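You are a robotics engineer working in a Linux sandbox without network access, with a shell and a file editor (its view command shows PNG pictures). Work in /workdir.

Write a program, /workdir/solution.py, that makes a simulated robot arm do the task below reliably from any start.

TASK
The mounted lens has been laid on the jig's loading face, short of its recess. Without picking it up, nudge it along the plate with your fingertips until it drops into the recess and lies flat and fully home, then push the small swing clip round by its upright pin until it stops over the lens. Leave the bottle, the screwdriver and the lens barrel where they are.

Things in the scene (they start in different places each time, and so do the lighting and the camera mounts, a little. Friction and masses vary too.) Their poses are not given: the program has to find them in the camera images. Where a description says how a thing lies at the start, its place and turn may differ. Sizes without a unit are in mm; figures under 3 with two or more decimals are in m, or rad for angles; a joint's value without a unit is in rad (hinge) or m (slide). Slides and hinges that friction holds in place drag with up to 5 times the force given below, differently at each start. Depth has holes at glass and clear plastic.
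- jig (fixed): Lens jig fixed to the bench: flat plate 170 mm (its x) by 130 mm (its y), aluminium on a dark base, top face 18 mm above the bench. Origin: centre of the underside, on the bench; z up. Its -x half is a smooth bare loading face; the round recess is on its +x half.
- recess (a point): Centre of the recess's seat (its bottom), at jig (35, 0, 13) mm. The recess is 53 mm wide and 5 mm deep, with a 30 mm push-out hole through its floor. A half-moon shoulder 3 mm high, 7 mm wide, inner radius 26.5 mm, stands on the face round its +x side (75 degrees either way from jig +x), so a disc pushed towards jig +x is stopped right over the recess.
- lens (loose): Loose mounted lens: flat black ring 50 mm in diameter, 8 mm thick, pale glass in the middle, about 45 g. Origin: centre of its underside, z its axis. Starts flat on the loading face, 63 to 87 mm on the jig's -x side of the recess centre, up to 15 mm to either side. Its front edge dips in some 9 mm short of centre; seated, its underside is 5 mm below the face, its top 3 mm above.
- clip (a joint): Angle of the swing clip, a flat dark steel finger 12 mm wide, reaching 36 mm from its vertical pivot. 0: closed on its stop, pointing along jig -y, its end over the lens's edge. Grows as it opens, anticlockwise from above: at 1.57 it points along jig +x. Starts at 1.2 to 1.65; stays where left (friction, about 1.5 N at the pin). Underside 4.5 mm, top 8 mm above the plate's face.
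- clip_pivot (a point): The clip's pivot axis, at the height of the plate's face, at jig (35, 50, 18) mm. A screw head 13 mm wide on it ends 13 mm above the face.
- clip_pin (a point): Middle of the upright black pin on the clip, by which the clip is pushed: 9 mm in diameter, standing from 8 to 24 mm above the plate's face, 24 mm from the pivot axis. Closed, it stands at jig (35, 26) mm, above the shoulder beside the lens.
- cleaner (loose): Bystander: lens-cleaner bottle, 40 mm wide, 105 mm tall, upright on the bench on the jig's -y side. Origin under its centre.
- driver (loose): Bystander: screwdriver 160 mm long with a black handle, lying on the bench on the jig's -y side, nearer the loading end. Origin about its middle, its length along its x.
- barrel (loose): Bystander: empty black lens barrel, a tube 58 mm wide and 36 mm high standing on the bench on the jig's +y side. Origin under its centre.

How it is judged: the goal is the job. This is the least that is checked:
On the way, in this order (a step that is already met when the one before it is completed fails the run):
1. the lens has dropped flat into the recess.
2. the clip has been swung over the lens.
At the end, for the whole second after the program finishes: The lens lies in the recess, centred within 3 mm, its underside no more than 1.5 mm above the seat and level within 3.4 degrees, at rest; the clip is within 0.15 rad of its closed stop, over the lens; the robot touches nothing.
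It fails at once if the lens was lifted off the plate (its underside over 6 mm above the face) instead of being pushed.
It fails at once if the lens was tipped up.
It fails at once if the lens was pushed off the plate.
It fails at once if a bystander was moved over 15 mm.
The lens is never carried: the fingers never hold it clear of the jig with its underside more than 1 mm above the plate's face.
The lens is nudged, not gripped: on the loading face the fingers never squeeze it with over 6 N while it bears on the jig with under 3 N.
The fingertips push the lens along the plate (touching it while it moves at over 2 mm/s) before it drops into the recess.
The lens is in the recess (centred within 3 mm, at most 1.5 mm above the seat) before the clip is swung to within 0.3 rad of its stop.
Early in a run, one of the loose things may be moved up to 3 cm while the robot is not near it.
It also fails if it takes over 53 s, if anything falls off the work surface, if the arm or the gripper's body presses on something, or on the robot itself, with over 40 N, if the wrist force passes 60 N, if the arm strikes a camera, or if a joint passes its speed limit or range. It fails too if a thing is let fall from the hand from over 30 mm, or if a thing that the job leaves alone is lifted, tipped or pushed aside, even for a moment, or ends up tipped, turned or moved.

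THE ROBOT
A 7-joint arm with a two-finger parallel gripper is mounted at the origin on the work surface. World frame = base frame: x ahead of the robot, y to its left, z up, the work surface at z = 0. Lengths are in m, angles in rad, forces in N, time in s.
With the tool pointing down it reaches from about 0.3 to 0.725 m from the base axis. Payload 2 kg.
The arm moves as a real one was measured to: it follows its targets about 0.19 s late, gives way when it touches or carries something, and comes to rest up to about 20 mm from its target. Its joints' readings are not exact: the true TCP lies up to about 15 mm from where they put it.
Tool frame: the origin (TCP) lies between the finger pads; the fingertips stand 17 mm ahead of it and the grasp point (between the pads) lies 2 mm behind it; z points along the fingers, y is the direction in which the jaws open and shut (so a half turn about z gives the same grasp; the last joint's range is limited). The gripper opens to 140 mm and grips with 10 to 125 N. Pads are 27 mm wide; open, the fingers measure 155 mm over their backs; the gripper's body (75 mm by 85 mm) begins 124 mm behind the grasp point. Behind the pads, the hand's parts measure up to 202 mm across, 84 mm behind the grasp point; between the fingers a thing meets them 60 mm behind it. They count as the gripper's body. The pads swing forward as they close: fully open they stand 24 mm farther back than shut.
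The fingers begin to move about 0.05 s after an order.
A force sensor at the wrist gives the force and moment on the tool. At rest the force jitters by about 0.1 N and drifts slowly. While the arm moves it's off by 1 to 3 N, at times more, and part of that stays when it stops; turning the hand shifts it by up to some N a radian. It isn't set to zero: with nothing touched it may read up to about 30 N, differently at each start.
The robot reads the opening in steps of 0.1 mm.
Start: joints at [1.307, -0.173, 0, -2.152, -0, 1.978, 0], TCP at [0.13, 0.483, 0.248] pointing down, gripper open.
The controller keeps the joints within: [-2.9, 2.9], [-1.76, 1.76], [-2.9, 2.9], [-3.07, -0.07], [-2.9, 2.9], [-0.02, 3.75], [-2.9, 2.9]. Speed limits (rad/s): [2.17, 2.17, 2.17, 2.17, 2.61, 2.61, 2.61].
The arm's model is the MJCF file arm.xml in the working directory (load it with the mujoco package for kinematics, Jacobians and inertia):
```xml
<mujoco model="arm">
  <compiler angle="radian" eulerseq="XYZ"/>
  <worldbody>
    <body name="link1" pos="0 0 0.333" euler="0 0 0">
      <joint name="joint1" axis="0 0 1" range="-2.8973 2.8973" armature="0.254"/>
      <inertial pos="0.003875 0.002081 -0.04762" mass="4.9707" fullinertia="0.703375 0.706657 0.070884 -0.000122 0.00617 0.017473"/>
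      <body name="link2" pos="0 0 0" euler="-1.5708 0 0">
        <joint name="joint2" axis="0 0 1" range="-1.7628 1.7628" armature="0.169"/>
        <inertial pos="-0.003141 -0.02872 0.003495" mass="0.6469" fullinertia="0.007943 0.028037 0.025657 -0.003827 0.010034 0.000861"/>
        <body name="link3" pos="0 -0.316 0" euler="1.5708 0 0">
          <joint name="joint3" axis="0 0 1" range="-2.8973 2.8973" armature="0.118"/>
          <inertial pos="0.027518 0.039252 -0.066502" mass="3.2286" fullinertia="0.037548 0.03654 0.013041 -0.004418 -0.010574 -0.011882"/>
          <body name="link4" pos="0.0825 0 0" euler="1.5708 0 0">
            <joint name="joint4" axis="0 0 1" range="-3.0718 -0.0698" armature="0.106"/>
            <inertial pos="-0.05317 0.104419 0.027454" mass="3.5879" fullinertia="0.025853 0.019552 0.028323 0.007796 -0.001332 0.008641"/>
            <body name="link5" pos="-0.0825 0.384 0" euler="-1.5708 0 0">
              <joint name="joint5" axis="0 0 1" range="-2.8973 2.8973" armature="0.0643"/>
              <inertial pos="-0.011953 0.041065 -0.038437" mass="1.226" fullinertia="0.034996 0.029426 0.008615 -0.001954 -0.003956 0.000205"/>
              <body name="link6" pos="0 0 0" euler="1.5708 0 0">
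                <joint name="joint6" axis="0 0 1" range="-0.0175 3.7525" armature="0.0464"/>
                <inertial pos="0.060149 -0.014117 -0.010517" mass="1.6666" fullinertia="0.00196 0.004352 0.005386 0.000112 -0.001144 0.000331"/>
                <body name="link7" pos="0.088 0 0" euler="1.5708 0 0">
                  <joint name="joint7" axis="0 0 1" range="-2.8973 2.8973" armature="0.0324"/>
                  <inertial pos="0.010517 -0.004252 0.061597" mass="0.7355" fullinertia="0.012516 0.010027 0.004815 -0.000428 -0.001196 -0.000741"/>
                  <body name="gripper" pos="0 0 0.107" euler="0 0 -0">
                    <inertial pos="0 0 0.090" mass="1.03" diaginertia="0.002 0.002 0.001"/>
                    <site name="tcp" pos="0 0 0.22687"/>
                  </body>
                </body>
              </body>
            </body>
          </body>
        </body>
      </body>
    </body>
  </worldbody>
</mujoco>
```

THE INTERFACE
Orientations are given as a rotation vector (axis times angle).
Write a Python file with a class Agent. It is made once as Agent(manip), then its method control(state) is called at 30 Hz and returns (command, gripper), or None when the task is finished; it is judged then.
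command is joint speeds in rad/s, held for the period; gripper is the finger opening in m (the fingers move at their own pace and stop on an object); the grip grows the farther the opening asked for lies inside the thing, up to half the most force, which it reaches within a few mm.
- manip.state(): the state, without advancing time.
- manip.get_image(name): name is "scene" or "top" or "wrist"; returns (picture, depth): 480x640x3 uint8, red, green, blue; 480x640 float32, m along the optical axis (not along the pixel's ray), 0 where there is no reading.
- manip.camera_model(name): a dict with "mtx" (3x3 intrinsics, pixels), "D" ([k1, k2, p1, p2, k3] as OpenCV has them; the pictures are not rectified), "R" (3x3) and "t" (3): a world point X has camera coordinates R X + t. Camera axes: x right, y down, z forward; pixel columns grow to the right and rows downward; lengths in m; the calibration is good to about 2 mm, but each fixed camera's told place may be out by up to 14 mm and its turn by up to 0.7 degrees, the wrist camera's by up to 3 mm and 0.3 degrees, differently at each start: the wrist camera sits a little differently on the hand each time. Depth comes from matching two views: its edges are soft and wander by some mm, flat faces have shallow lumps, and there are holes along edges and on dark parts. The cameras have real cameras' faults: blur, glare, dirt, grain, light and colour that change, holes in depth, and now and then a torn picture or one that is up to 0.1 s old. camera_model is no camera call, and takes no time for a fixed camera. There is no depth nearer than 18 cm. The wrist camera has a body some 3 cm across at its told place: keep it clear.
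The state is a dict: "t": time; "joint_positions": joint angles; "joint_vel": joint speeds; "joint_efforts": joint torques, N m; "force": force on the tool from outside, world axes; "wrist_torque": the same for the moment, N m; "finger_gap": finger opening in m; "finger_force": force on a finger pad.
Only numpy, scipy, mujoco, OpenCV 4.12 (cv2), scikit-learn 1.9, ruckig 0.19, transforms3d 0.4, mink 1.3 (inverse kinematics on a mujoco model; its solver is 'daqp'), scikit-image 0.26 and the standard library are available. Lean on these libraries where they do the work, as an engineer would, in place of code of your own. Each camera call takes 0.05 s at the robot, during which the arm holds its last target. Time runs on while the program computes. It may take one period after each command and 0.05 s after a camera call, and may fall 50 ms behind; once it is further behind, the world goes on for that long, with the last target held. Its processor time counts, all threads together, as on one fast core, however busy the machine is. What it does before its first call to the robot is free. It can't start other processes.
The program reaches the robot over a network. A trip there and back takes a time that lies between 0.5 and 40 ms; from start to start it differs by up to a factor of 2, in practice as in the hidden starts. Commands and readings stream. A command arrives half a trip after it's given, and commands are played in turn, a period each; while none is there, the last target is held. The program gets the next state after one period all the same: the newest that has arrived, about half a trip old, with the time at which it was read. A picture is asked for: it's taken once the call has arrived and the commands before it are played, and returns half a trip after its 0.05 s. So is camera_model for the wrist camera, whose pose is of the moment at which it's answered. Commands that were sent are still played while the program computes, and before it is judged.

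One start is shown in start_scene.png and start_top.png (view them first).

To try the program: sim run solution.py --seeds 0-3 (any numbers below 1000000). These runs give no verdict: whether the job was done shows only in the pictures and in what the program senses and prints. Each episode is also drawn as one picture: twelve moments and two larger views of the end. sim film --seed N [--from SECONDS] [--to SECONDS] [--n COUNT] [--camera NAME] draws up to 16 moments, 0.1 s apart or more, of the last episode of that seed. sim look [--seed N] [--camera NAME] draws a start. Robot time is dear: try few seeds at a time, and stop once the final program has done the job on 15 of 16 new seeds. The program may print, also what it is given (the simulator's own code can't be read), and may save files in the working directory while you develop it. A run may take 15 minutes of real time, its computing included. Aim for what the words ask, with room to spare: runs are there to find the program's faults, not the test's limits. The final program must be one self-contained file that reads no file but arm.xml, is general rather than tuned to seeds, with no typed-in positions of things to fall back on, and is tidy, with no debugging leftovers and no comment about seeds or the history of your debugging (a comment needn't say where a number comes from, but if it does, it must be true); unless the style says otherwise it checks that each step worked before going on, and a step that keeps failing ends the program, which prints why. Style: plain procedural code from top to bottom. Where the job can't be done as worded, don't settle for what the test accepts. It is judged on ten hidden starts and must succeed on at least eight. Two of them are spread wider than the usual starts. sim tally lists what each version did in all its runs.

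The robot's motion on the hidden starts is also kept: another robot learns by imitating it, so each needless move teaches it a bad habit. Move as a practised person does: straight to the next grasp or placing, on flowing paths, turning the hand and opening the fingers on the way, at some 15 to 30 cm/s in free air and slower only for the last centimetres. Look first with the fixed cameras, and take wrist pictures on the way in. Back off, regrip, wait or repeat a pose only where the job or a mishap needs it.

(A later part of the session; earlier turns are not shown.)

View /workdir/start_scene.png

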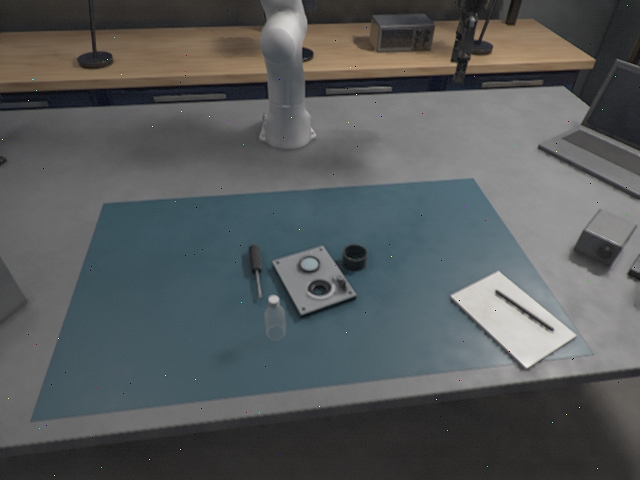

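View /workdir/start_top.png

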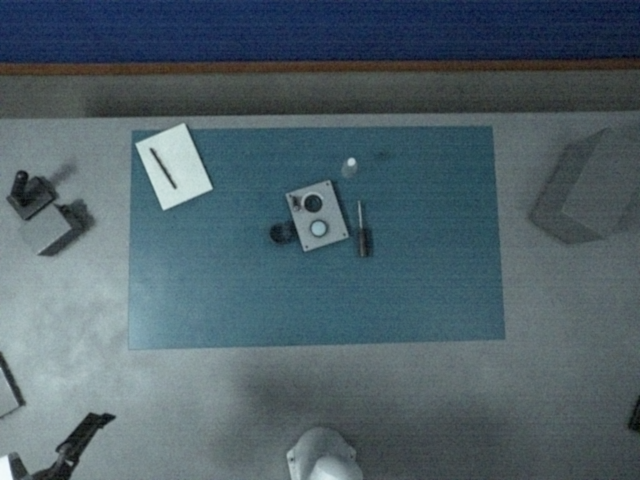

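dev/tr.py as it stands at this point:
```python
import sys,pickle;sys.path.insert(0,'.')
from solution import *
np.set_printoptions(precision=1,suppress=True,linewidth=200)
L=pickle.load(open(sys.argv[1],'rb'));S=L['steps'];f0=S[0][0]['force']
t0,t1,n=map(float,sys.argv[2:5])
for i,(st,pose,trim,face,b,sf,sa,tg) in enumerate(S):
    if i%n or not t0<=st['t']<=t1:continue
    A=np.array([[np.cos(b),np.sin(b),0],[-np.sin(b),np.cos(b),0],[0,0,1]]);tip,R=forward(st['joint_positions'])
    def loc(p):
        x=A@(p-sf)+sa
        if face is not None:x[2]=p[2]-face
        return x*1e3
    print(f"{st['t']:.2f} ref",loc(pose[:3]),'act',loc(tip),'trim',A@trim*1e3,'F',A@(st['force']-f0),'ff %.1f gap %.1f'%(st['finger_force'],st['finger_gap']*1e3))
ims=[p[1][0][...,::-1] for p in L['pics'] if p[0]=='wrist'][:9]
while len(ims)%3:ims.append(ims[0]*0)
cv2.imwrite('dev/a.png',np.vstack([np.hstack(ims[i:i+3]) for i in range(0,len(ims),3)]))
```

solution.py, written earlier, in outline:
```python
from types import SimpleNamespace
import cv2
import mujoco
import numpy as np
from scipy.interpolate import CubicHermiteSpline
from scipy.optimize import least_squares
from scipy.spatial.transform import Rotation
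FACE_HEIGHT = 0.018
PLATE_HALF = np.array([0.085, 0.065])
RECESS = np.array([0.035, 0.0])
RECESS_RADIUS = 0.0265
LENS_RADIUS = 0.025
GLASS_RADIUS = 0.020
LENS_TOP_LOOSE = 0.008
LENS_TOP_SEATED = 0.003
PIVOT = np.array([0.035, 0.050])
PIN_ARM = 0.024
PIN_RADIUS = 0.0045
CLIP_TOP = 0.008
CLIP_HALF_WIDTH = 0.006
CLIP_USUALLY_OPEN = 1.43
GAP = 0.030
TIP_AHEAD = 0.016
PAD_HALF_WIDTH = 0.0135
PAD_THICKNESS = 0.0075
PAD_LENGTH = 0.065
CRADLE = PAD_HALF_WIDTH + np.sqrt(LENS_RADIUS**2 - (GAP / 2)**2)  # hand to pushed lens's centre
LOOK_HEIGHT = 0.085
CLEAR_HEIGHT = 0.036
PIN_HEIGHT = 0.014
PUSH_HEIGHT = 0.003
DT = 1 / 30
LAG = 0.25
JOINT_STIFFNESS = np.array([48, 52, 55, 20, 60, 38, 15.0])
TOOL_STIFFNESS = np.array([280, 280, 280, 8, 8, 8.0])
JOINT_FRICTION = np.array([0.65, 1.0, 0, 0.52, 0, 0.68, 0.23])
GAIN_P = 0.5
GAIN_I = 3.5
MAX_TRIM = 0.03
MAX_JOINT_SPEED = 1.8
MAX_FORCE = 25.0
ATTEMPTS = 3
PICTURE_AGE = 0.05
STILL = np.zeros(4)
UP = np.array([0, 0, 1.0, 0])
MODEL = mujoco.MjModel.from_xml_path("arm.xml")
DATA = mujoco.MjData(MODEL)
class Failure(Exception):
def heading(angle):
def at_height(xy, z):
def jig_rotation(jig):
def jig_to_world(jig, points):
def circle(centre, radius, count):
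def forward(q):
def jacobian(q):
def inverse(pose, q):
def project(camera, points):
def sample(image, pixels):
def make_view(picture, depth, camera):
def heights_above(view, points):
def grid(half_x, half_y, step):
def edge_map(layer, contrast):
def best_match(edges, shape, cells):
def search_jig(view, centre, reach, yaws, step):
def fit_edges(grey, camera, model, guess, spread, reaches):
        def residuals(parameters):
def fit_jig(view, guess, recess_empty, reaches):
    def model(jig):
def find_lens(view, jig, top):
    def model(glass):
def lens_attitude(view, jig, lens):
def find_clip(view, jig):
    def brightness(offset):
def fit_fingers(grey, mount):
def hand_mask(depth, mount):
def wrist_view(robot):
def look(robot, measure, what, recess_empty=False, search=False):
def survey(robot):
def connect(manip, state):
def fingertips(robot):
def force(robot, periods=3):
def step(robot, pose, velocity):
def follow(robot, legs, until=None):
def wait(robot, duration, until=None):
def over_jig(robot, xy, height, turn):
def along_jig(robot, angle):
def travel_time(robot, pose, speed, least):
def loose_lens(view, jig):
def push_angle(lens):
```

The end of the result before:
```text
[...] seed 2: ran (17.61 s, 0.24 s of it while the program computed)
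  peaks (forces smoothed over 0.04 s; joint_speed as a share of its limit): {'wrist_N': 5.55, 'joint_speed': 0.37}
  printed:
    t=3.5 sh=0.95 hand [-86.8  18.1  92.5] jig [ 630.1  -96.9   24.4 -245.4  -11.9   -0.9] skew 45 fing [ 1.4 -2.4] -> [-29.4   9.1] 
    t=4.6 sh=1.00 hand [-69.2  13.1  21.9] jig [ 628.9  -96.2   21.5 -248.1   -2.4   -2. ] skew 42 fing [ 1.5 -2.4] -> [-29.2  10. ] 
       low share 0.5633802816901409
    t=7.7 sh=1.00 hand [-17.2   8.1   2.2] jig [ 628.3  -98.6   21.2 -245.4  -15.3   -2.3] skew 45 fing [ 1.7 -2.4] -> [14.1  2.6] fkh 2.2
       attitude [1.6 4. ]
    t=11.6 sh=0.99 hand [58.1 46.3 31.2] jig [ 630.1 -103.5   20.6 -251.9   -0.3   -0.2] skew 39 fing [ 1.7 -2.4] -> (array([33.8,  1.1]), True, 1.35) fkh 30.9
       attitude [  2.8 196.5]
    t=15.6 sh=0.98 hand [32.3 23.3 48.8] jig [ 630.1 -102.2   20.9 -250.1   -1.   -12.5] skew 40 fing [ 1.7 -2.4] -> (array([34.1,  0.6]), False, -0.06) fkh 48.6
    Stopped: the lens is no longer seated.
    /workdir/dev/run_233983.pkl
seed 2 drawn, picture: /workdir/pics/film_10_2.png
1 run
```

```bash
cd /workdir; python dev/tr.py dev/run_233983.pkl 2.5 16 3
```

View /workdir/dev/a.png

```text
2.51 ref [-205.    88.   145.9] act [-266.8  128.7  159.5] trim [-3.1  5.9  3. ] F [ 0.  -0.5  0.5] ff 0.0 gap 30.0
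2.61 ref [-183.5   72.5  140.3] act [-242.3  111.7  154.8] trim [-2.2  6.4  2.8] F [-0.5 -0.1 -0. ] ff 0.0 gap 30.0
2.71 ref [-163.4   58.2  134.5] act [-218.6   95.4  149.4] trim [-1.3  6.7  2.5] F [-0.5  0.1 -0.5] ff 0.0 gap 30.0
2.81 ref [-145.1   45.1  128.6] act [-196.1   79.9  143.4] trim [-0.6  6.9  2.3] F [-0.8 -0.9 -0.8] ff 0.0 gap 30.0
2.91 ref [-128.7   33.4  122.5] act [-175.2   65.3  137. ] trim [0.1 6.9 2.3] F [-0.9 -0.2 -0.6] ff 0.0 gap 30.0
3.01 ref [-114.4   23.2  116.2] act [-155.9   51.8  130.6] trim [0.8 6.9 2.5] F [-0.3 -1.   0. ] ff 0.0 gap 30.0
3.11 ref [-102.5   14.6  109.8] act [-138.4   39.5  124.4] trim [1.5 6.8 2.9] F [ 0.  -0.3  0. ] ff 0.0 gap 30.0
3.21 ref [-93.1   7.9 103.2] act [-122.8   28.6  118.3] trim [2.1 6.6 3.3] F [-0.  -1.3 -0.2] ff 0.0 gap 30.0
3.31 ref [-86.4   3.2  96.5] act [-109.4   19.4  112.2] trim [2.6 6.4 3.6] F [ 0.6 -1.3  0.3] ff 0.0 gap 30.0
3.41 ref [-82.7   0.5  89.6] act [-98.4  12.  105.8] trim [3.  6.1 3.8] F [-0.2 -0.4  0.4] ff 0.0 gap 30.0
3.51 ref [-80.2  12.6  77.2] act [-88.3  19.   93.7] trim [3.3 5.8 4.1] F [ 0.4 -0.4  0.6] ff 0.0 gap 30.0
3.67 ref [-79.5  12.7  69.7] act [-81.1  14.3  82. ] trim [3.4 5.3 4.5] F [-0.2 -1.3 -0.1] ff 0.0 gap 30.0
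3.77 ref [-78.2  12.9  61.9] act [-80.1  14.   76.7] trim [3.5 4.8 4.7] F [-1.  -0.2  0. ] ff 0.0 gap 30.0
3.88 ref [-76.4  13.3  53.9] act [-78.7  14.3  72.2] trim [3.4 4.3 5. ] F [-0.6 -0.1  0.6] ff 0.0 gap 30.0
3.98 ref [-74.4  13.6  46. ] act [-77.3  14.5  66.5] trim [2.9 3.7 5.2] F [-0.4 -0.1  0.4] ff 0.0 gap 30.0
4.08 ref [-72.4  14.   38.6] act [-76.3  14.6  59.4] trim [2.3 3.1 4.8] F [ 0.2 -0.4 -0. ] ff 0.0 gap 30.0
4.17 ref [-70.6  14.3  31.8] act [-75.3  14.5  51.2] trim [2.1 2.7 4.3] F [-1.4 -0.5  0.2] ff 0.0 gap 30.0
4.28 ref [-69.3  14.6  25.9] act [-74.   14.4  42.6] trim [2.2 2.4 3.9] F [-0.2 -0.2  0.2] ff 0.0 gap 30.0
4.38 ref [-68.6  14.7  21.3] act [-72.9  14.1  34.3] trim [2.5 2.2 3.9] F [-1.  -0.5 -0.1] ff 0.0 gap 30.0
4.47 ref [-68.5  14.7  17.8] act [-71.8  14.1  27.4] trim [3.1 2.3 4.3] F [-1.  -0.2 -0.1] ff 0.0 gap 30.0
4.58 ref [-68.5  14.7  14.9] act [-70.4  14.3  22.5] trim [3.7 2.4 4.7] F [-0.4  0.1 -0. ] ff 0.0 gap 30.0
4.73 ref [-68.4  13.6  14.2] act [-68.2  13.2  19.9] trim [4.1 2.5 5. ] F [-0.  -0.2  0.4] ff 0.0 gap 30.0
4.83 ref [-68.3  14.7  11.1] act [-67.7  13.3  17.9] trim [4.  2.6 4.8] F [-0.2 -0.1  0.1] ff 0.0 gap 30.0
4.93 ref [-68.2  15.8   8.3] act [-67.2  13.4  16.2] trim [3.7 2.6 4.2] F [-0.5 -0.5  0.2] ff 0.0 gap 30.0
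5.03 ref [-68.2  16.1   6.5] act [-66.7  13.7  13.8] trim [3.2 2.6 3.8] F [-0.8 -0.5 -0.3] ff 0.0 gap 30.0
5.13 ref [-68.2  16.1   5. ] act [-66.9  14.6  10.5] trim [2.6 2.8 3.4] F [-0.5 -0.7 -0.2] ff 0.0 gap 30.0
5.23 ref [-68.2  16.1   3.5] act [-67.6  15.5   7.2] trim [2.2 3.  3.2] F [-0.5 -0.3 -0.2] ff 0.0 gap 30.0
5.33 ref [-68.2  16.1   2.1] act [-68.3  16.4   4.8] trim [2.1 3.1 3.4] F [-0.6 -0.4 -0.3] ff 0.0 gap 30.0
5.43 ref [-68.2  16.1   0.6] act [-68.4  17.    3.4] trim [2.2 2.9 3.7] F [-0.7 -0.   0.2] ff 0.0 gap 30.0
5.53 ref [-68.2  16.1  -0.8] act [-68.3  17.1   2.7] trim [2.2 2.6 4. ] F [-0.8 -0.2  0.2] ff 0.0 gap 30.0
5.63 ref [-68.2  16.1  -2.3] act [-68.1  17.1   2.1] trim [2.2 2.2 3.9] F [-0.7 -0.3  0.3] ff 0.0 gap 30.0
5.73 ref [-68.2  16.1  -3.6] act [-68.   17.1   1. ] trim [2.2 1.8 3.6] F [-0.4 -0.4  0.3] ff 0.0 gap 30.0
5.83 ref [-68.2  16.1  -4. ] act [-68.1  17.1   0. ] trim [2.1 1.5 3.2] F [-3.7 -0.8 10.4] ff 5.6 gap 30.0
5.93 ref [-68.1  16.   -2.7] act [-68.1  17.1   0.1] trim [2.1 1.1 2.6] F [-2.2 -0.7  5.4] ff 2.7 gap 30.0
6.03 ref [-67.8  16.   -0.5] act [-68.1  17.1   0.1] trim [2.  0.8 1.6] F [-2.4 -0.2  4.9] ff 2.1 gap 30.0
6.13 ref [-67.1  15.9   1.6] act [-68.   17.    0.1] trim [2.  0.4 0.2] F [-2.2  0.1  4.5] ff 2.0 gap 30.0
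6.23 ref [-65.8  15.7   2.9] act [-68.1  17.    0.1] trim [ 1.9  0.1 -0.9] F [-2.3  0.5  4.7] ff 2.2 gap 30.0
6.33 ref [-63.7  15.4   3. ] act [-67.9  16.9   0.2] trim [ 2.  -0.3 -1.2] F [-2.9  1.   3.4] ff 1.7 gap 30.0
6.43 ref [-60.4  14.9   3. ] act [-67.3  16.7   0.4] trim [ 2.2 -0.6 -0.9] F [-0.7 -0.1  0.1] ff 0.0 gap 30.0
6.53 ref [-56.4  14.2   3. ] act [-64.4  15.2   0.9] trim [ 2.3 -0.8 -0.1] F [-0.  -0.3 -0. ] ff 0.0 gap 30.0
6.63 ref [-51.6  13.5   3. ] act [-59.9  13.5   1.7] trim [ 1.9 -0.5  0.6] F [-0.9 -0.7 -0.2] ff 0.0 gap 30.0
6.73 ref [-46.5  12.7   3. ] act [-55.5  12.6   2.2] trim [1.  0.1 1. ] F [-0.2 -0.4 -0.2] ff 0.1 gap 30.0
6.83 ref [-41.1  11.8   3. ] act [-51.9  12.4   2.5] trim [0.  0.8 1.2] F [-0.5 -0.4  0.1] ff 0.1 gap 30.0
6.93 ref [-35.6  11.    3. ] act [-48.4  12.8   2.6] trim [-0.6  1.1  1.3] F [-0.6 -0.4  0.2] ff 0.1 gap 30.0
7.03 ref [-30.4  10.2   3. ] act [-44.2  12.9   2.7] trim [-0.7  1.1  1.5] F [-1.  -0.  -0.2] ff 0.1 gap 30.0
7.13 ref [-25.5   9.4   3. ] act [-39.3  12.3   3. ] trim [-0.4  0.9  1.5] F [-0.4 -0.2 -0.1] ff 0.1 gap 30.0
7.23 ref [-21.3   8.8   3. ] act [-33.7  10.9   3.2] trim [-0.1  0.6  1.5] F [-0.6 -0.5  0.2] ff 0.1 gap 30.0
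7.33 ref [-17.9   8.2   3. ] act [-28.1   9.3   3.1] trim [0.1 0.6 1.5] F [-0.8 -0.2 -0.3] ff 0.1 gap 30.0
7.50 ref [-21.5   9.5   3. ] act [-23.9   8.9   2.8] trim [0.  0.8 1.4] F [-0.3 -0.5  0.3] ff 0.1 gap 30.0
7.67 ref [-21.5   9.5   3. ] act [-20.6   9.    2.3] trim [-0.2  1.1  1.6] F [-0.5 -0.4  0.2] ff 0.1 gap 30.0
7.83 ref [-17.4   8.5   3. ] act [-17.2   8.1   2.2] trim [-0.5  1.3  1.8] F [-0.5 -0.6  0.1] ff 0.1 gap 30.0
7.93 ref [-15.7   8.2   3. ] act [-17.2   8.1   2.2] trim [-0.8  1.5  2.1] F [-0.7 -0.7  0.2] ff 0.1 gap 30.0
8.03 ref [-13.1   7.9   3. ] act [-17.2   8.1   2.4] trim [-1.1  1.6  2.4] F [-0.8 -0.4  0.1] ff 0.1 gap 30.0
8.13 ref [-10.1   7.5   3. ] act [-16.5   8.2   3.1] trim [-1.3  1.8  2.5] F [-0.9 -0.4  0. ] ff 0.1 gap 30.0
8.23 ref [-7.1  7.1  3. ] act [-14.9   8.4   3.6] trim [-1.3  1.8  2.4] F [-0.8 -0.3  0.1] ff 0.1 gap 30.0
8.33 ref [-4.4  6.7  3. ] act [-12.5   8.6   3.9] trim [-1.   1.6  2.2] F [-0.8 -0.4 -0.1] ff 0.1 gap 30.0
8.43 ref [-2.4  6.4  3. ] act [-9.5  8.2  3.7] trim [-0.7  1.3  1.8] F [-0.5 -0.4  0. ] ff 0.1 gap 30.0
8.53 ref [-1.2  6.2  3. ] act [-6.3  7.4  3.2] trim [-0.5  1.   1.6] F [-0.6 -0.1  0.2] ff 0.1 gap 30.0
8.63 ref [-0.   6.1  3. ] act [-3.5  6.4  2.7] trim [-0.3  0.9  1.6] F [-0.4 -0.6 -0. ] ff 0.0 gap 30.0
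8.73 ref [1.1 5.9 3. ] act [-1.2  5.8  2.3] trim [-0.4  1.   1.8] F [-0.1 -0.5 -0.6] ff 0.0 gap 30.0
8.83 ref [2.2 5.7 3. ] act [0.3 5.7 2.1] trim [-0.6  1.2  2.1] F [-0.4 -0.8  0.1] ff 0.0 gap 30.0
8.93 ref [3.2 5.6 3. ] act [1.3 5.8 2.4] trim [-0.9  1.3  2.4] F [-0.2 -0.3 -0.1] ff 0.0 gap 30.0
9.03 ref [4.3 5.4 3. ] act [1.9 5.9 2.8] trim [-1.1  1.3  2.5] F [-0.9 -0.4 -0.3] ff 0.0 gap 30.0
9.13 ref [5.3 5.2 3. ] act [2.6 6.  3.2] trim [-1.2  1.3  2.6] F [-0.7 -0.5  0.1] ff 0.2 gap 30.0
9.23 ref [6.2 5.1 3. ] act [3.6 5.9 3.6] trim [-1.1  1.1  2.4] F [-0.5 -0.3 -0. ] ff 0.0 gap 30.0
9.33 ref [7.2 4.9 3. ] act [4.7 5.7 3.7] trim [-1.   1.   2.2] F [-0.5 -0.4 -0.1] ff 0.0 gap 30.0
9.43 ref [8.1 4.8 3. ] act [5.9 5.3 3.4] trim [-1.   0.9  2. ] F [-0.7  0.2  0.9] ff 0.4 gap 30.0
9.53 ref [9.  4.7 3. ] act [6.7 4.9 3.5] trim [-1.1  0.9  1.9] F [-0.4 -0.6  0.3] ff 0.0 gap 30.0
9.63 ref [9.8 4.5 3. ] act [7.6 4.7 3.4] trim [-1.1  0.9  1.7] F [-1.  -0.6  1.2] ff 0.7 gap 30.0
9.73 ref [10.6  4.4  3. ] act [8.4 4.6 3.4] trim [-1.   1.   1.6] F [-1.  -0.8  0.7] ff 0.3 gap 30.0
9.83 ref [10.4  4.4  2.8] act [8.6 4.4 3.4] trim [-0.9  1.1  1.5] F [-0.9 -0.5  0.4] ff 0.1 gap 30.0
9.93 ref [8.1 4.7 2.3] act [9.1 4.4 3.4] trim [-0.6  1.1  1.3] F [-1.6 -0.6  1.6] ff 1.0 gap 30.0
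10.03 ref [5.3 5.  2.2] act [9.2 4.3 3.4] trim [-0.1  1.1  1.2] F [-1.3 -0.5  1.5] ff 0.5 gap 30.0
10.13 ref [3.  5.3 3.5] act [9.  4.3 3.3] trim [0.3 1.2 1. ] F [-0.7 -0.6  2.1] ff 1.1 gap 30.0
10.23 ref [2.1 5.5 7.1] act [8.9 4.3 3.3] trim [0.2 1.3 0.7] F [ 0.  -0.5  1.5] ff 0.8 gap 30.0
10.33 ref [ 2.3  5.8 13.1] act [8.1 4.3 3.4] trim [-0.9  1.5  0.4] F [ 0.  -0.4  0.8] ff 0.5 gap 30.0
10.43 ref [ 3.8  6.7 20.3] act [5.9 4.7 3.8] trim [-2.3  1.8  0.3] F [-0.6 -0.5 -0.3] ff 0.0 gap 30.0
10.53 ref [ 6.9  8.6 27.5] act [5.1 5.8 6.6] trim [-3.4  2.   1. ] F [-0.9 -0.5 -1.1] ff 0.0 gap 30.0
10.63 ref [11.8 11.9 33.2] act [ 5.2  7.7 12.9] trim [-4.4  1.8  2.3] F [-0.7 -0.5 -1.3] ff 0.0 gap 30.0
10.73 ref [18.6 16.6 37. ] act [ 5.7  9.8 22. ] trim [-5.   1.1  3.4] F [-1.  -0.3 -0.2] ff 0.0 gap 30.0
10.83 ref [26.5 22.1 39.3] act [ 8.3 12.1 31.1] trim [-5.   0.3  3.8] F [-0.8 -1.   0.7] ff 0.0 gap 30.0
10.93 ref [34.9 28.  40.2] act [12.5 14.8 38.3] trim [-4.6 -0.2  3.3] F [-0.9 -0.7  0.5] ff 0.0 gap 30.0
11.03 ref [43.  33.7 40.2] act [18.3 18.5 43.1] trim [-3.5 -0.3  2. ] F [-0.9 -0.7  0.6] ff 0.0 gap 30.0
11.13 ref [50.  38.6 39.3] act [25.9 23.7 44.7] trim [-1.9  0.1  0.3] F [-0.9 -0.5  0.6] ff 0.0 gap 30.0
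11.23 ref [55.2 42.2 38. ] act [34.7 30.  43. ] trim [-0.3  0.5 -1.2] F [-0.7 -0.5  0.4] ff 0.0 gap 30.0
11.33 ref [57.9 44.1 36.5] act [43.5 36.3 39.1] trim [ 1.1  0.7 -1.8] F [-1.  -0.4 -0.4] ff 0.0 gap 30.0
11.43 ref [58.1 44.2 35. ] act [51.2 41.4 35. ] trim [ 2.   0.6 -1.2] F [-0.1  0.7 -0. ] ff 0.0 gap 30.0
11.53 ref [58.1 44.2 33.5] act [56.8 44.3 32. ] trim [2.4 0.3 0.4] F [ 0.1  0.1 -0.6] ff 0.0 gap 30.0
11.70 ref [56.4 45.3 31.5] act [58.8 46.4 32. ] trim [2.3 0.  2.2] F [-0.6 -0.5  0.3] ff 0.0 gap 30.0
11.80 ref [56.5 44.6 27.6] act [59.4 46.5 32.6] trim [ 1.3 -0.3  2.9] F [-1.  -0.5  0.2] ff 0.0 gap 30.0
11.90 ref [56.7 43.4 22.9] act [58.9 46.4 32.1] trim [ 0.2 -0.7  3. ] F [-0.4 -0.6  0.7] ff 0.0 gap 30.0
12.00 ref [56.8 42.  18.3] act [56.5 45.7 29.9] trim [-0.4 -1.   2.9] F [-0.2 -0.2  0.6] ff 0.0 gap 30.0
12.10 ref [56.8 40.6 15. ] act [53.8 43.9 26. ] trim [-0.1 -1.2  2.8] F [-0.8  0.  -0. ] ff 0.0 gap 30.0
12.20 ref [56.6 39.3 14. ] act [53.3 41.1 21.2] trim [ 1.1 -1.   2.5] F [-0.3 -0.4  0.3] ff 0.0 gap 30.0
12.30 ref [56.2 37.8 14. ] act [53.7 38.  16.2] trim [ 2.2 -0.3  2.4] F [-0.5 -0.5 -0.1] ff 0.0 gap 30.0
12.40 ref [55.7 36.1 14. ] act [54.1 36.  12.7] trim [3.3 1.  2.6] F [-0.6 -0.6 -0.2] ff 0.0 gap 30.0
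12.50 ref [54.9 34.5 14. ] act [55.5 35.9 12. ] trim [4.1 2.3 3.3] F [-0.3 -0.6 -0.6] ff 0.0 gap 30.0
12.60 ref [53.8 32.9 14. ] act [57.2 36.2 13.2] trim [4.1 3.  3.8] F [-0.3 -0.5 -0. ] ff 0.0 gap 30.0
12.70 ref [52.4 31.1 14. ] act [57.6 36.2 13.8] trim [3.6 3.1 4. ] F [-0.3 -0.7  0.4] ff 0.0 gap 30.0
12.80 ref [50.5 29.1 14. ] act [57.8 35.5 14. ] trim [2.6 2.6 4.1] F [-0.3  0.4  0.1] ff 0.0 gap 30.0
12.90 ref [48.3 27.2 14. ] act [56.8 33.6 13.5] trim [1.4 2.  4.1] F [-0.7  0.1 -0. ] ff 0.1 gap 30.0
13.00 ref [45.8 25.6 14. ] act [55.5 32.3 13.6] trim [0.1 1.4 4.3] F [ 0.7  1.8 -1.2] ff 1.3 gap 30.0
13.10 ref [43.1 24.2 14. ] act [54.3 31.9 13.6] trim [-1.4  0.5  4.4] F [ 1.4  2.6 -0.7] ff 1.4 gap 30.0
13.20 ref [40.2 23.1 14. ] act [52.7 30.6 13.6] trim [-3.2 -0.9  4.6] F [ 2.2  2.3 -1.1] ff 1.6 gap 30.0
13.30 ref [37.2 22.4 14. ] act [50.6 28.  13.6] trim [-5.3 -2.3  4.7] F [ 2.   2.6 -0.9] ff 1.8 gap 30.0
13.40 ref [34.3 22.  14. ] act [47.6 24.6 13.6] trim [-7.4 -3.2  4.9] F [ 3.2  1.5 -1.4] ff 1.8 gap 30.0
13.50 ref [31.7 21.9 14. ] act [43.7 21.4 13.6] trim [-9.4 -3.2  5. ] F [ 3.6  0.5 -1.8] ff 1.8 gap 30.0
13.60 ref [29.4 22.1 14. ] act [39.7 19.5 13.6] trim [-11.   -2.6   5.2] F [ 3.9 -1.9 -2.3] ff 1.8 gap 30.0
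13.70 ref [27.5 22.3 14. ] act [36.1 18.7 13.8] trim [-12.3  -1.6   5.3] F [ 3.8 -1.6 -1.8] ff 1.7 gap 30.0
13.80 ref [25.9 22.7 14. ] act [31.8 18.6 14.3] trim [-13.2  -0.4   5.3] F [ 3.4 -1.9 -1.4] ff 1.6 gap 30.0
13.90 ref [24.5 23.  14. ] act [27.8 19.3 14.8] trim [-13.5   0.7   5.2] F [ 3.2 -1.5 -0.8] ff 1.4 gap 30.0
14.00 ref [23.4 23.4 14. ] act [24.3 20.5 15.2] trim [-13.    1.7   4.8] F [ 2.4 -2.2 -0.8] ff 1.3 gap 30.0
14.10 ref [22.5 23.7 14. ] act [23.8 21.4 15.3] trim [-12.3   2.3   4.4] F [ 3.6 -2.5  0.1] ff 1.6 gap 30.0
14.20 ref [21.9 23.9 14. ] act [23.7 21.9 15.2] trim [-12.    2.8   3.9] F [ 2.6 -2.3  1. ] ff 1.3 gap 30.0
14.30 ref [21.9 23.9 14. ] act [23.4 22.3 15.3] trim [-12.    3.2   3.5] F [ 3.8 -1.9 -0.3] ff 1.8 gap 30.0
14.40 ref [21.9 23.9 14. ] act [23.3 22.6 15.3] trim [-12.3   3.6   3. ] F [ 4.  -2.7 -0.4] ff 1.9 gap 30.0
14.50 ref [22.6 24.  13.9] act [23.2 22.8 15.2] trim [-12.7   4.1   2.6] F [ 3.9 -2.9  0.1] ff 2.0 gap 30.0
14.60 ref [25.5 24.1 13.7] act [23.2 22.8 15.2] trim [-13.2   4.5   2.2] F [ 4.  -2.8  0.3] ff 2.0 gap 30.0
14.70 ref [28.6 24.3 14.3] act [23.2 22.8 15.2] trim [-13.6   4.8   1.7] F [ 4.1 -2.9  0.6] ff 2.0 gap 30.0
14.80 ref [29.7 24.4 16.6] act [23.5 22.7 15.3] trim [-13.9   5.3   1.3] F [ 2.3 -2.5  0.1] ff 1.3 gap 30.0
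14.90 ref [29.9 24.4 21.6] act [23.4 23.8 15.2] trim [-13.4   5.7   0.7] F [ 1.7 -1.6  0.2] ff 1.0 gap 30.0
15.00 ref [30.1 24.5 28.7] act [22.9 25.8 15.6] trim [-11.7   5.6   0.3] F [ 0.8 -0.9 -0.6] ff 0.7 gap 30.0
15.10 ref [30.3 24.6 36.1] act [22.6 27.2 17.4] trim [-9.3  4.9  0.4] F [-0.7  0.4 -1.2] ff 0.4 gap 30.0
15.20 ref [30.6 24.6 42.3] act [23.  27.4 21.8] trim [-6.7  3.9  1.1] F [-1.   0.5 -0.7] ff 0.0 gap 30.0
15.30 ref [30.7 24.7 45.7] act [25.9 27.6 28.8] trim [-4.6  2.8  2.3] F [-0.9  0.4 -0.1] ff 0.0 gap 30.0
15.40 ref [30.7 24.7 46. ] act [29.2 26.8 37.4] trim [-3.4  1.9  3.5] F [-0.6  0.1  0.5] ff 0.0 gap 30.0
15.50 ref [30.7 24.7 46. ] act [31.4 25.3 44.8] trim [-3.3  1.3  3.9] F [-0.7  0.2  0.9] ff 0.0 gap 30.0
15.66 ref [30.3 23.7 50. ] act [31.9 23.1 48.8] trim [-3.7  1.2  3.5] F [-0.6 -0.1  0.5] ff 0.0 gap 30.0
15.76 ref [30.3 23.7 56. ] act [30.2 22.8 47.3] trim [-4.1  1.4  2.7] F [-1.   0.3 -0.1] ff 0.0 gap 30.0
15.86 ref [30.3 23.7 62. ] act [29.4 22.7 47.1] trim [-3.9  1.8  2.6] F [-0.9  0.  -0.4] ff 0.0 gap 30.0
15.96 ref [30.3 23.7 68. ] act [29.1 22.7 50.1] trim [-3.5  2.1  3.3] F [-0.4  0.2 -0.4] ff 0.0 gap 30.0
```

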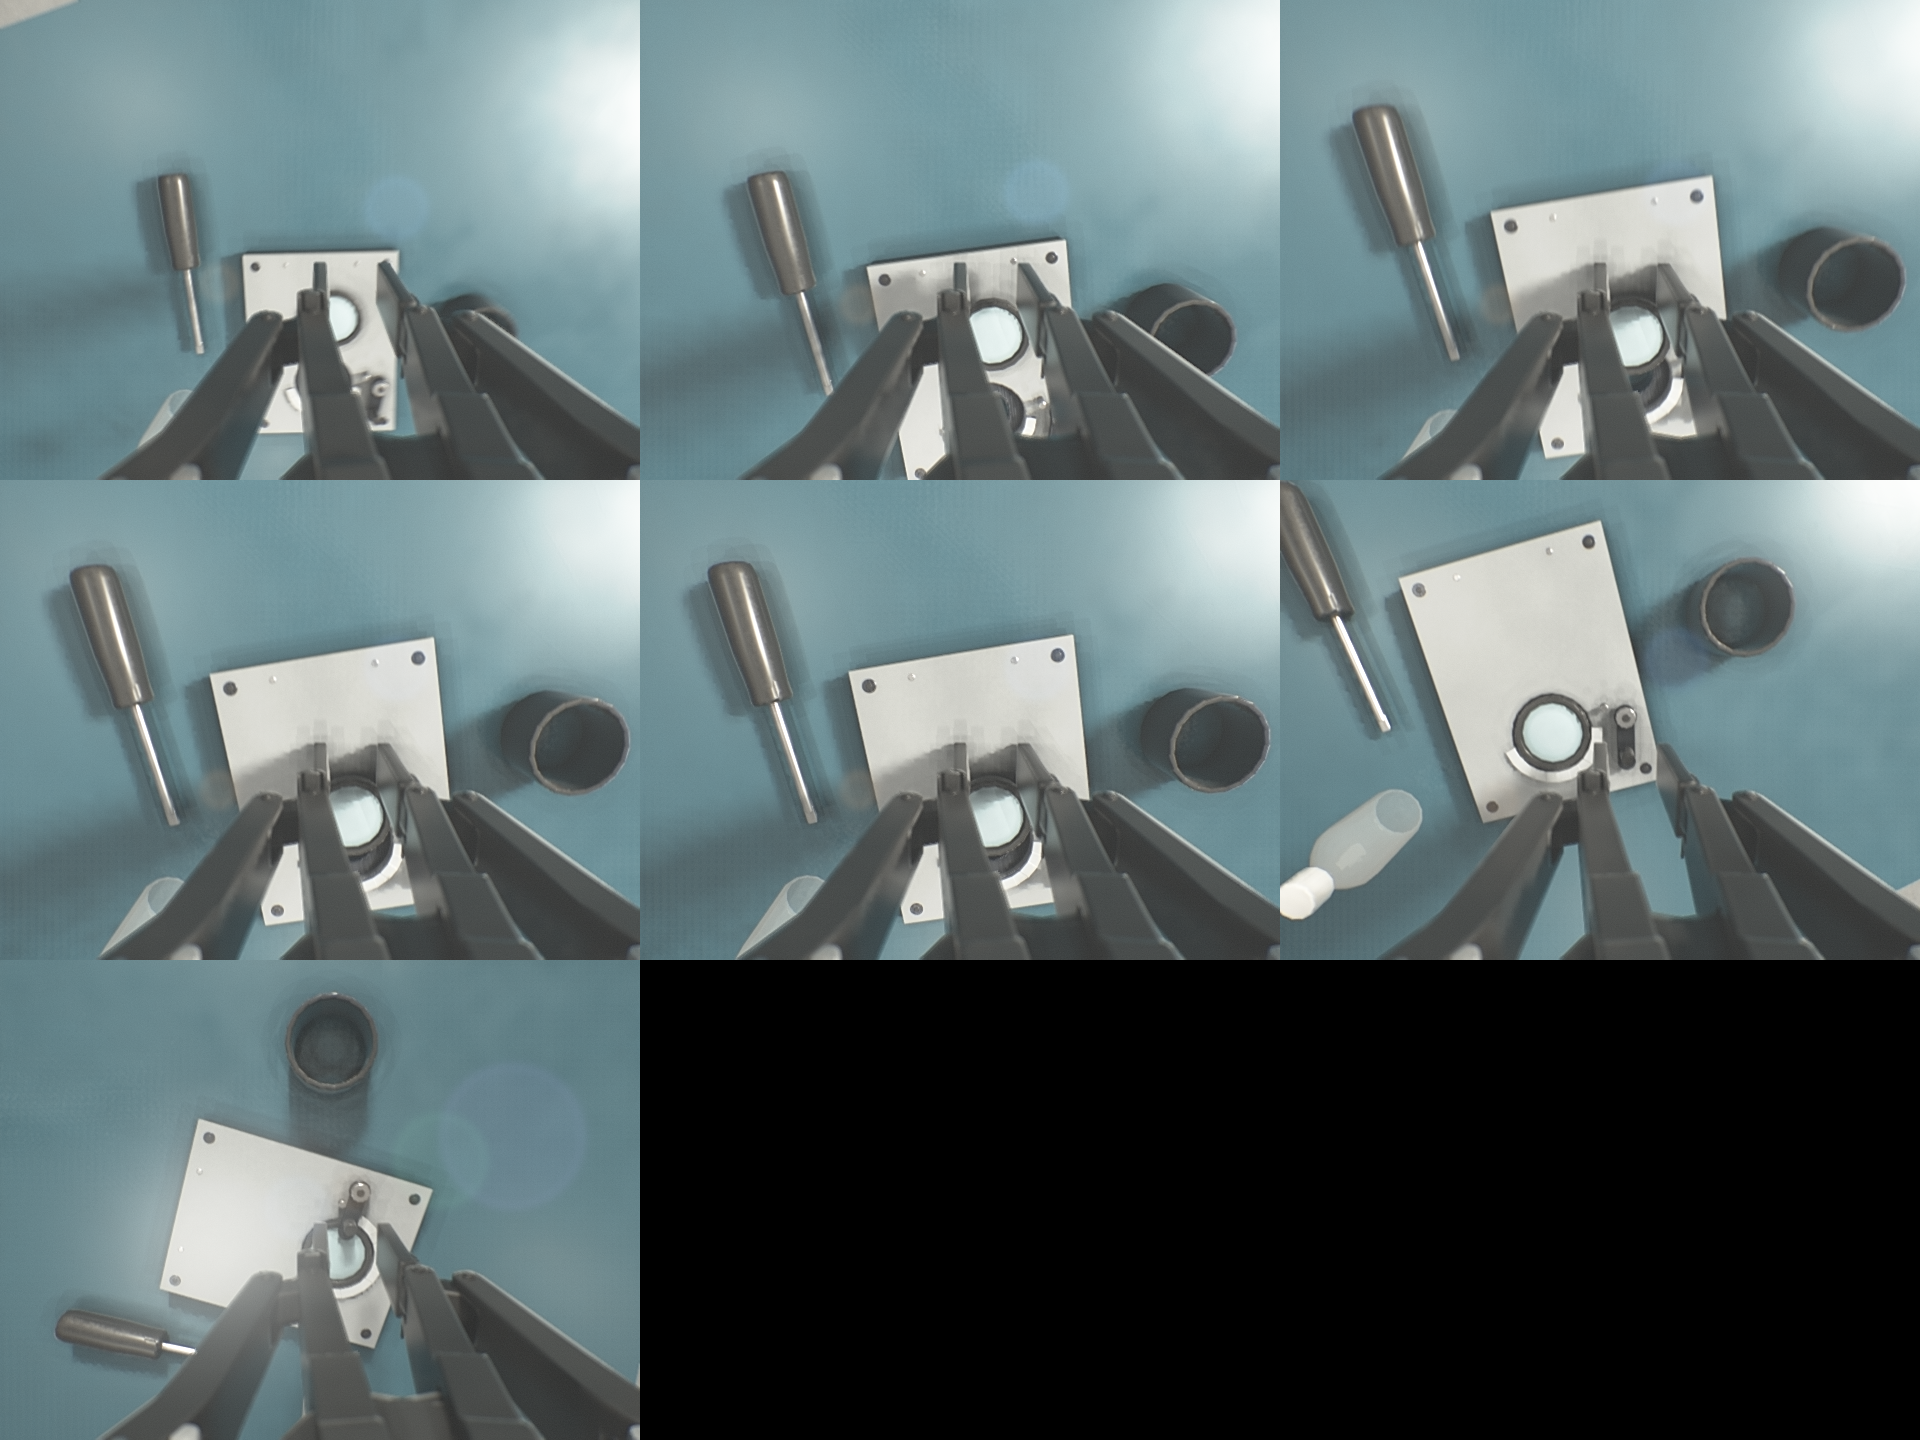

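```bash
cd /workdir; cat > dev/replay.py <<'E'
import sys,pickle,time;sys.path.insert(0,'.')
import solution as S
from solution import *
np.set_printoptions(precision=1,suppress=True,linewidth=200)
tiles=[]
for f in sys.argv[1:]:
    L=pickle.load(open(f,'rb'));print(f)
    class M:
        def get_image(s,n):return s.p[1]
        def state(s):return s.p[2]
        def camera_model(s,n):return s.p[3]
    m=M();r=SimpleNamespace(manip=m,told_mount=L['mount'],mount=L['mount'],first_pictures=[]);m.p=L['pics'][0];survey(r)
    for i,p in enumerate(L['pics'][1:]):
        m.p=p;t=time.time();v=wrist_view(r);j=r.jig
        if i==0:j,_=search_jig(v,j[:2],(.05,.05),j[3]+np.arange(-2,3)*.04,.003)
        j,sh=fit_jig(v,j,i==0,(14,5,2.5));r.jig=j;h=(v.tip-j[:3])@jig_rotation(j);top=.008 if h[0]<10e-3 else .003
        l=find_lens(v,j,top);t=time.time()-t
        print(i,'%.2f'%sh,j*1e3,h*1e3,None if l is None else l*1e3,(find_clip(v,j),None if l is None or (a:=lens_attitude(v,j,l)) is None else np.array(a)*1e3) if top<.005 else '','%.3f'%t)
        im=p[1][0][...,::-1].copy();im[np.isnan(v.grey),2]=120;im=cv2.resize(im[120:,160:520],None,fx=1.5,fy=1.5)
        pts=[at_height(np.array([(a*.085,b*.065) for a in np.linspace(-1,1,21) for b in np.linspace(-1,1,21) if max(abs(a),abs(b))==1]),0)]
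        if l is not None:pts.append(at_height(circle(l,.02,20)[0],top))
        for u in project(v.camera,jig_to_world(j,np.vstack(pts))):cv2.circle(im,tuple(np.round((u+.5-[160,120])*1.5-.5).astype(int)),1,(0,255,0),-1)
        tiles.append(im)
tiles=tiles[:16]
while len(tiles)%4:tiles.append(tiles[0]*0)
cv2.imwrite('dev/a.png',np.vstack([np.hstack(tiles[i:i+4]) for i in range(0,len(tiles),4)]))
E
OMP_NUM_THREADS=1 python dev/replay.py dev/run_233983.pkl
```

View /workdir/dev/a.png

```text
dev/run_233983.pkl
0 0.95 [ 630.1  -96.9   24.4 -245.4  -11.9   -0.9] [-86.8  18.1  92.5] [-29.4   9.1]  0.061
1 1.00 [ 628.9  -96.2   21.5 -248.1   -2.4   -2. ] [-69.2  13.1  21.9] [-29.2  10. ]  0.036
2 0.92 [ 631.4  -99.9   21.4 -246.2   -0.    -0. ] [-29.    9.8   2.5] None  0.035
3 0.56 [ 629.8  -98.9   20.6 -243.9   -1.9   -0.9] [-20.2   7.8   2.9] [11.3  2.1]  0.024
4 0.88 [ 628.2  -98.6   20.7 -245.8   -0.1   -0. ] [-17.2   8.1   2.4] [14.3  2.5]  0.025
5 0.97 [ 630.1 -103.5   20.6 -251.8   -0.2   -0.1] [58.1 46.3 31.1] [33.8  1.1] (np.float64(1.3500000000000014), array([1.6, 4. ])) 0.023
6 0.98 [ 630.1 -102.2   20.9 -250.1   -1.   -12.5] [32.3 23.3 48.8] [34.3  0.6] (np.float64(-0.059999999999999776), array([  2.8, 196.9])) 0.031
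```

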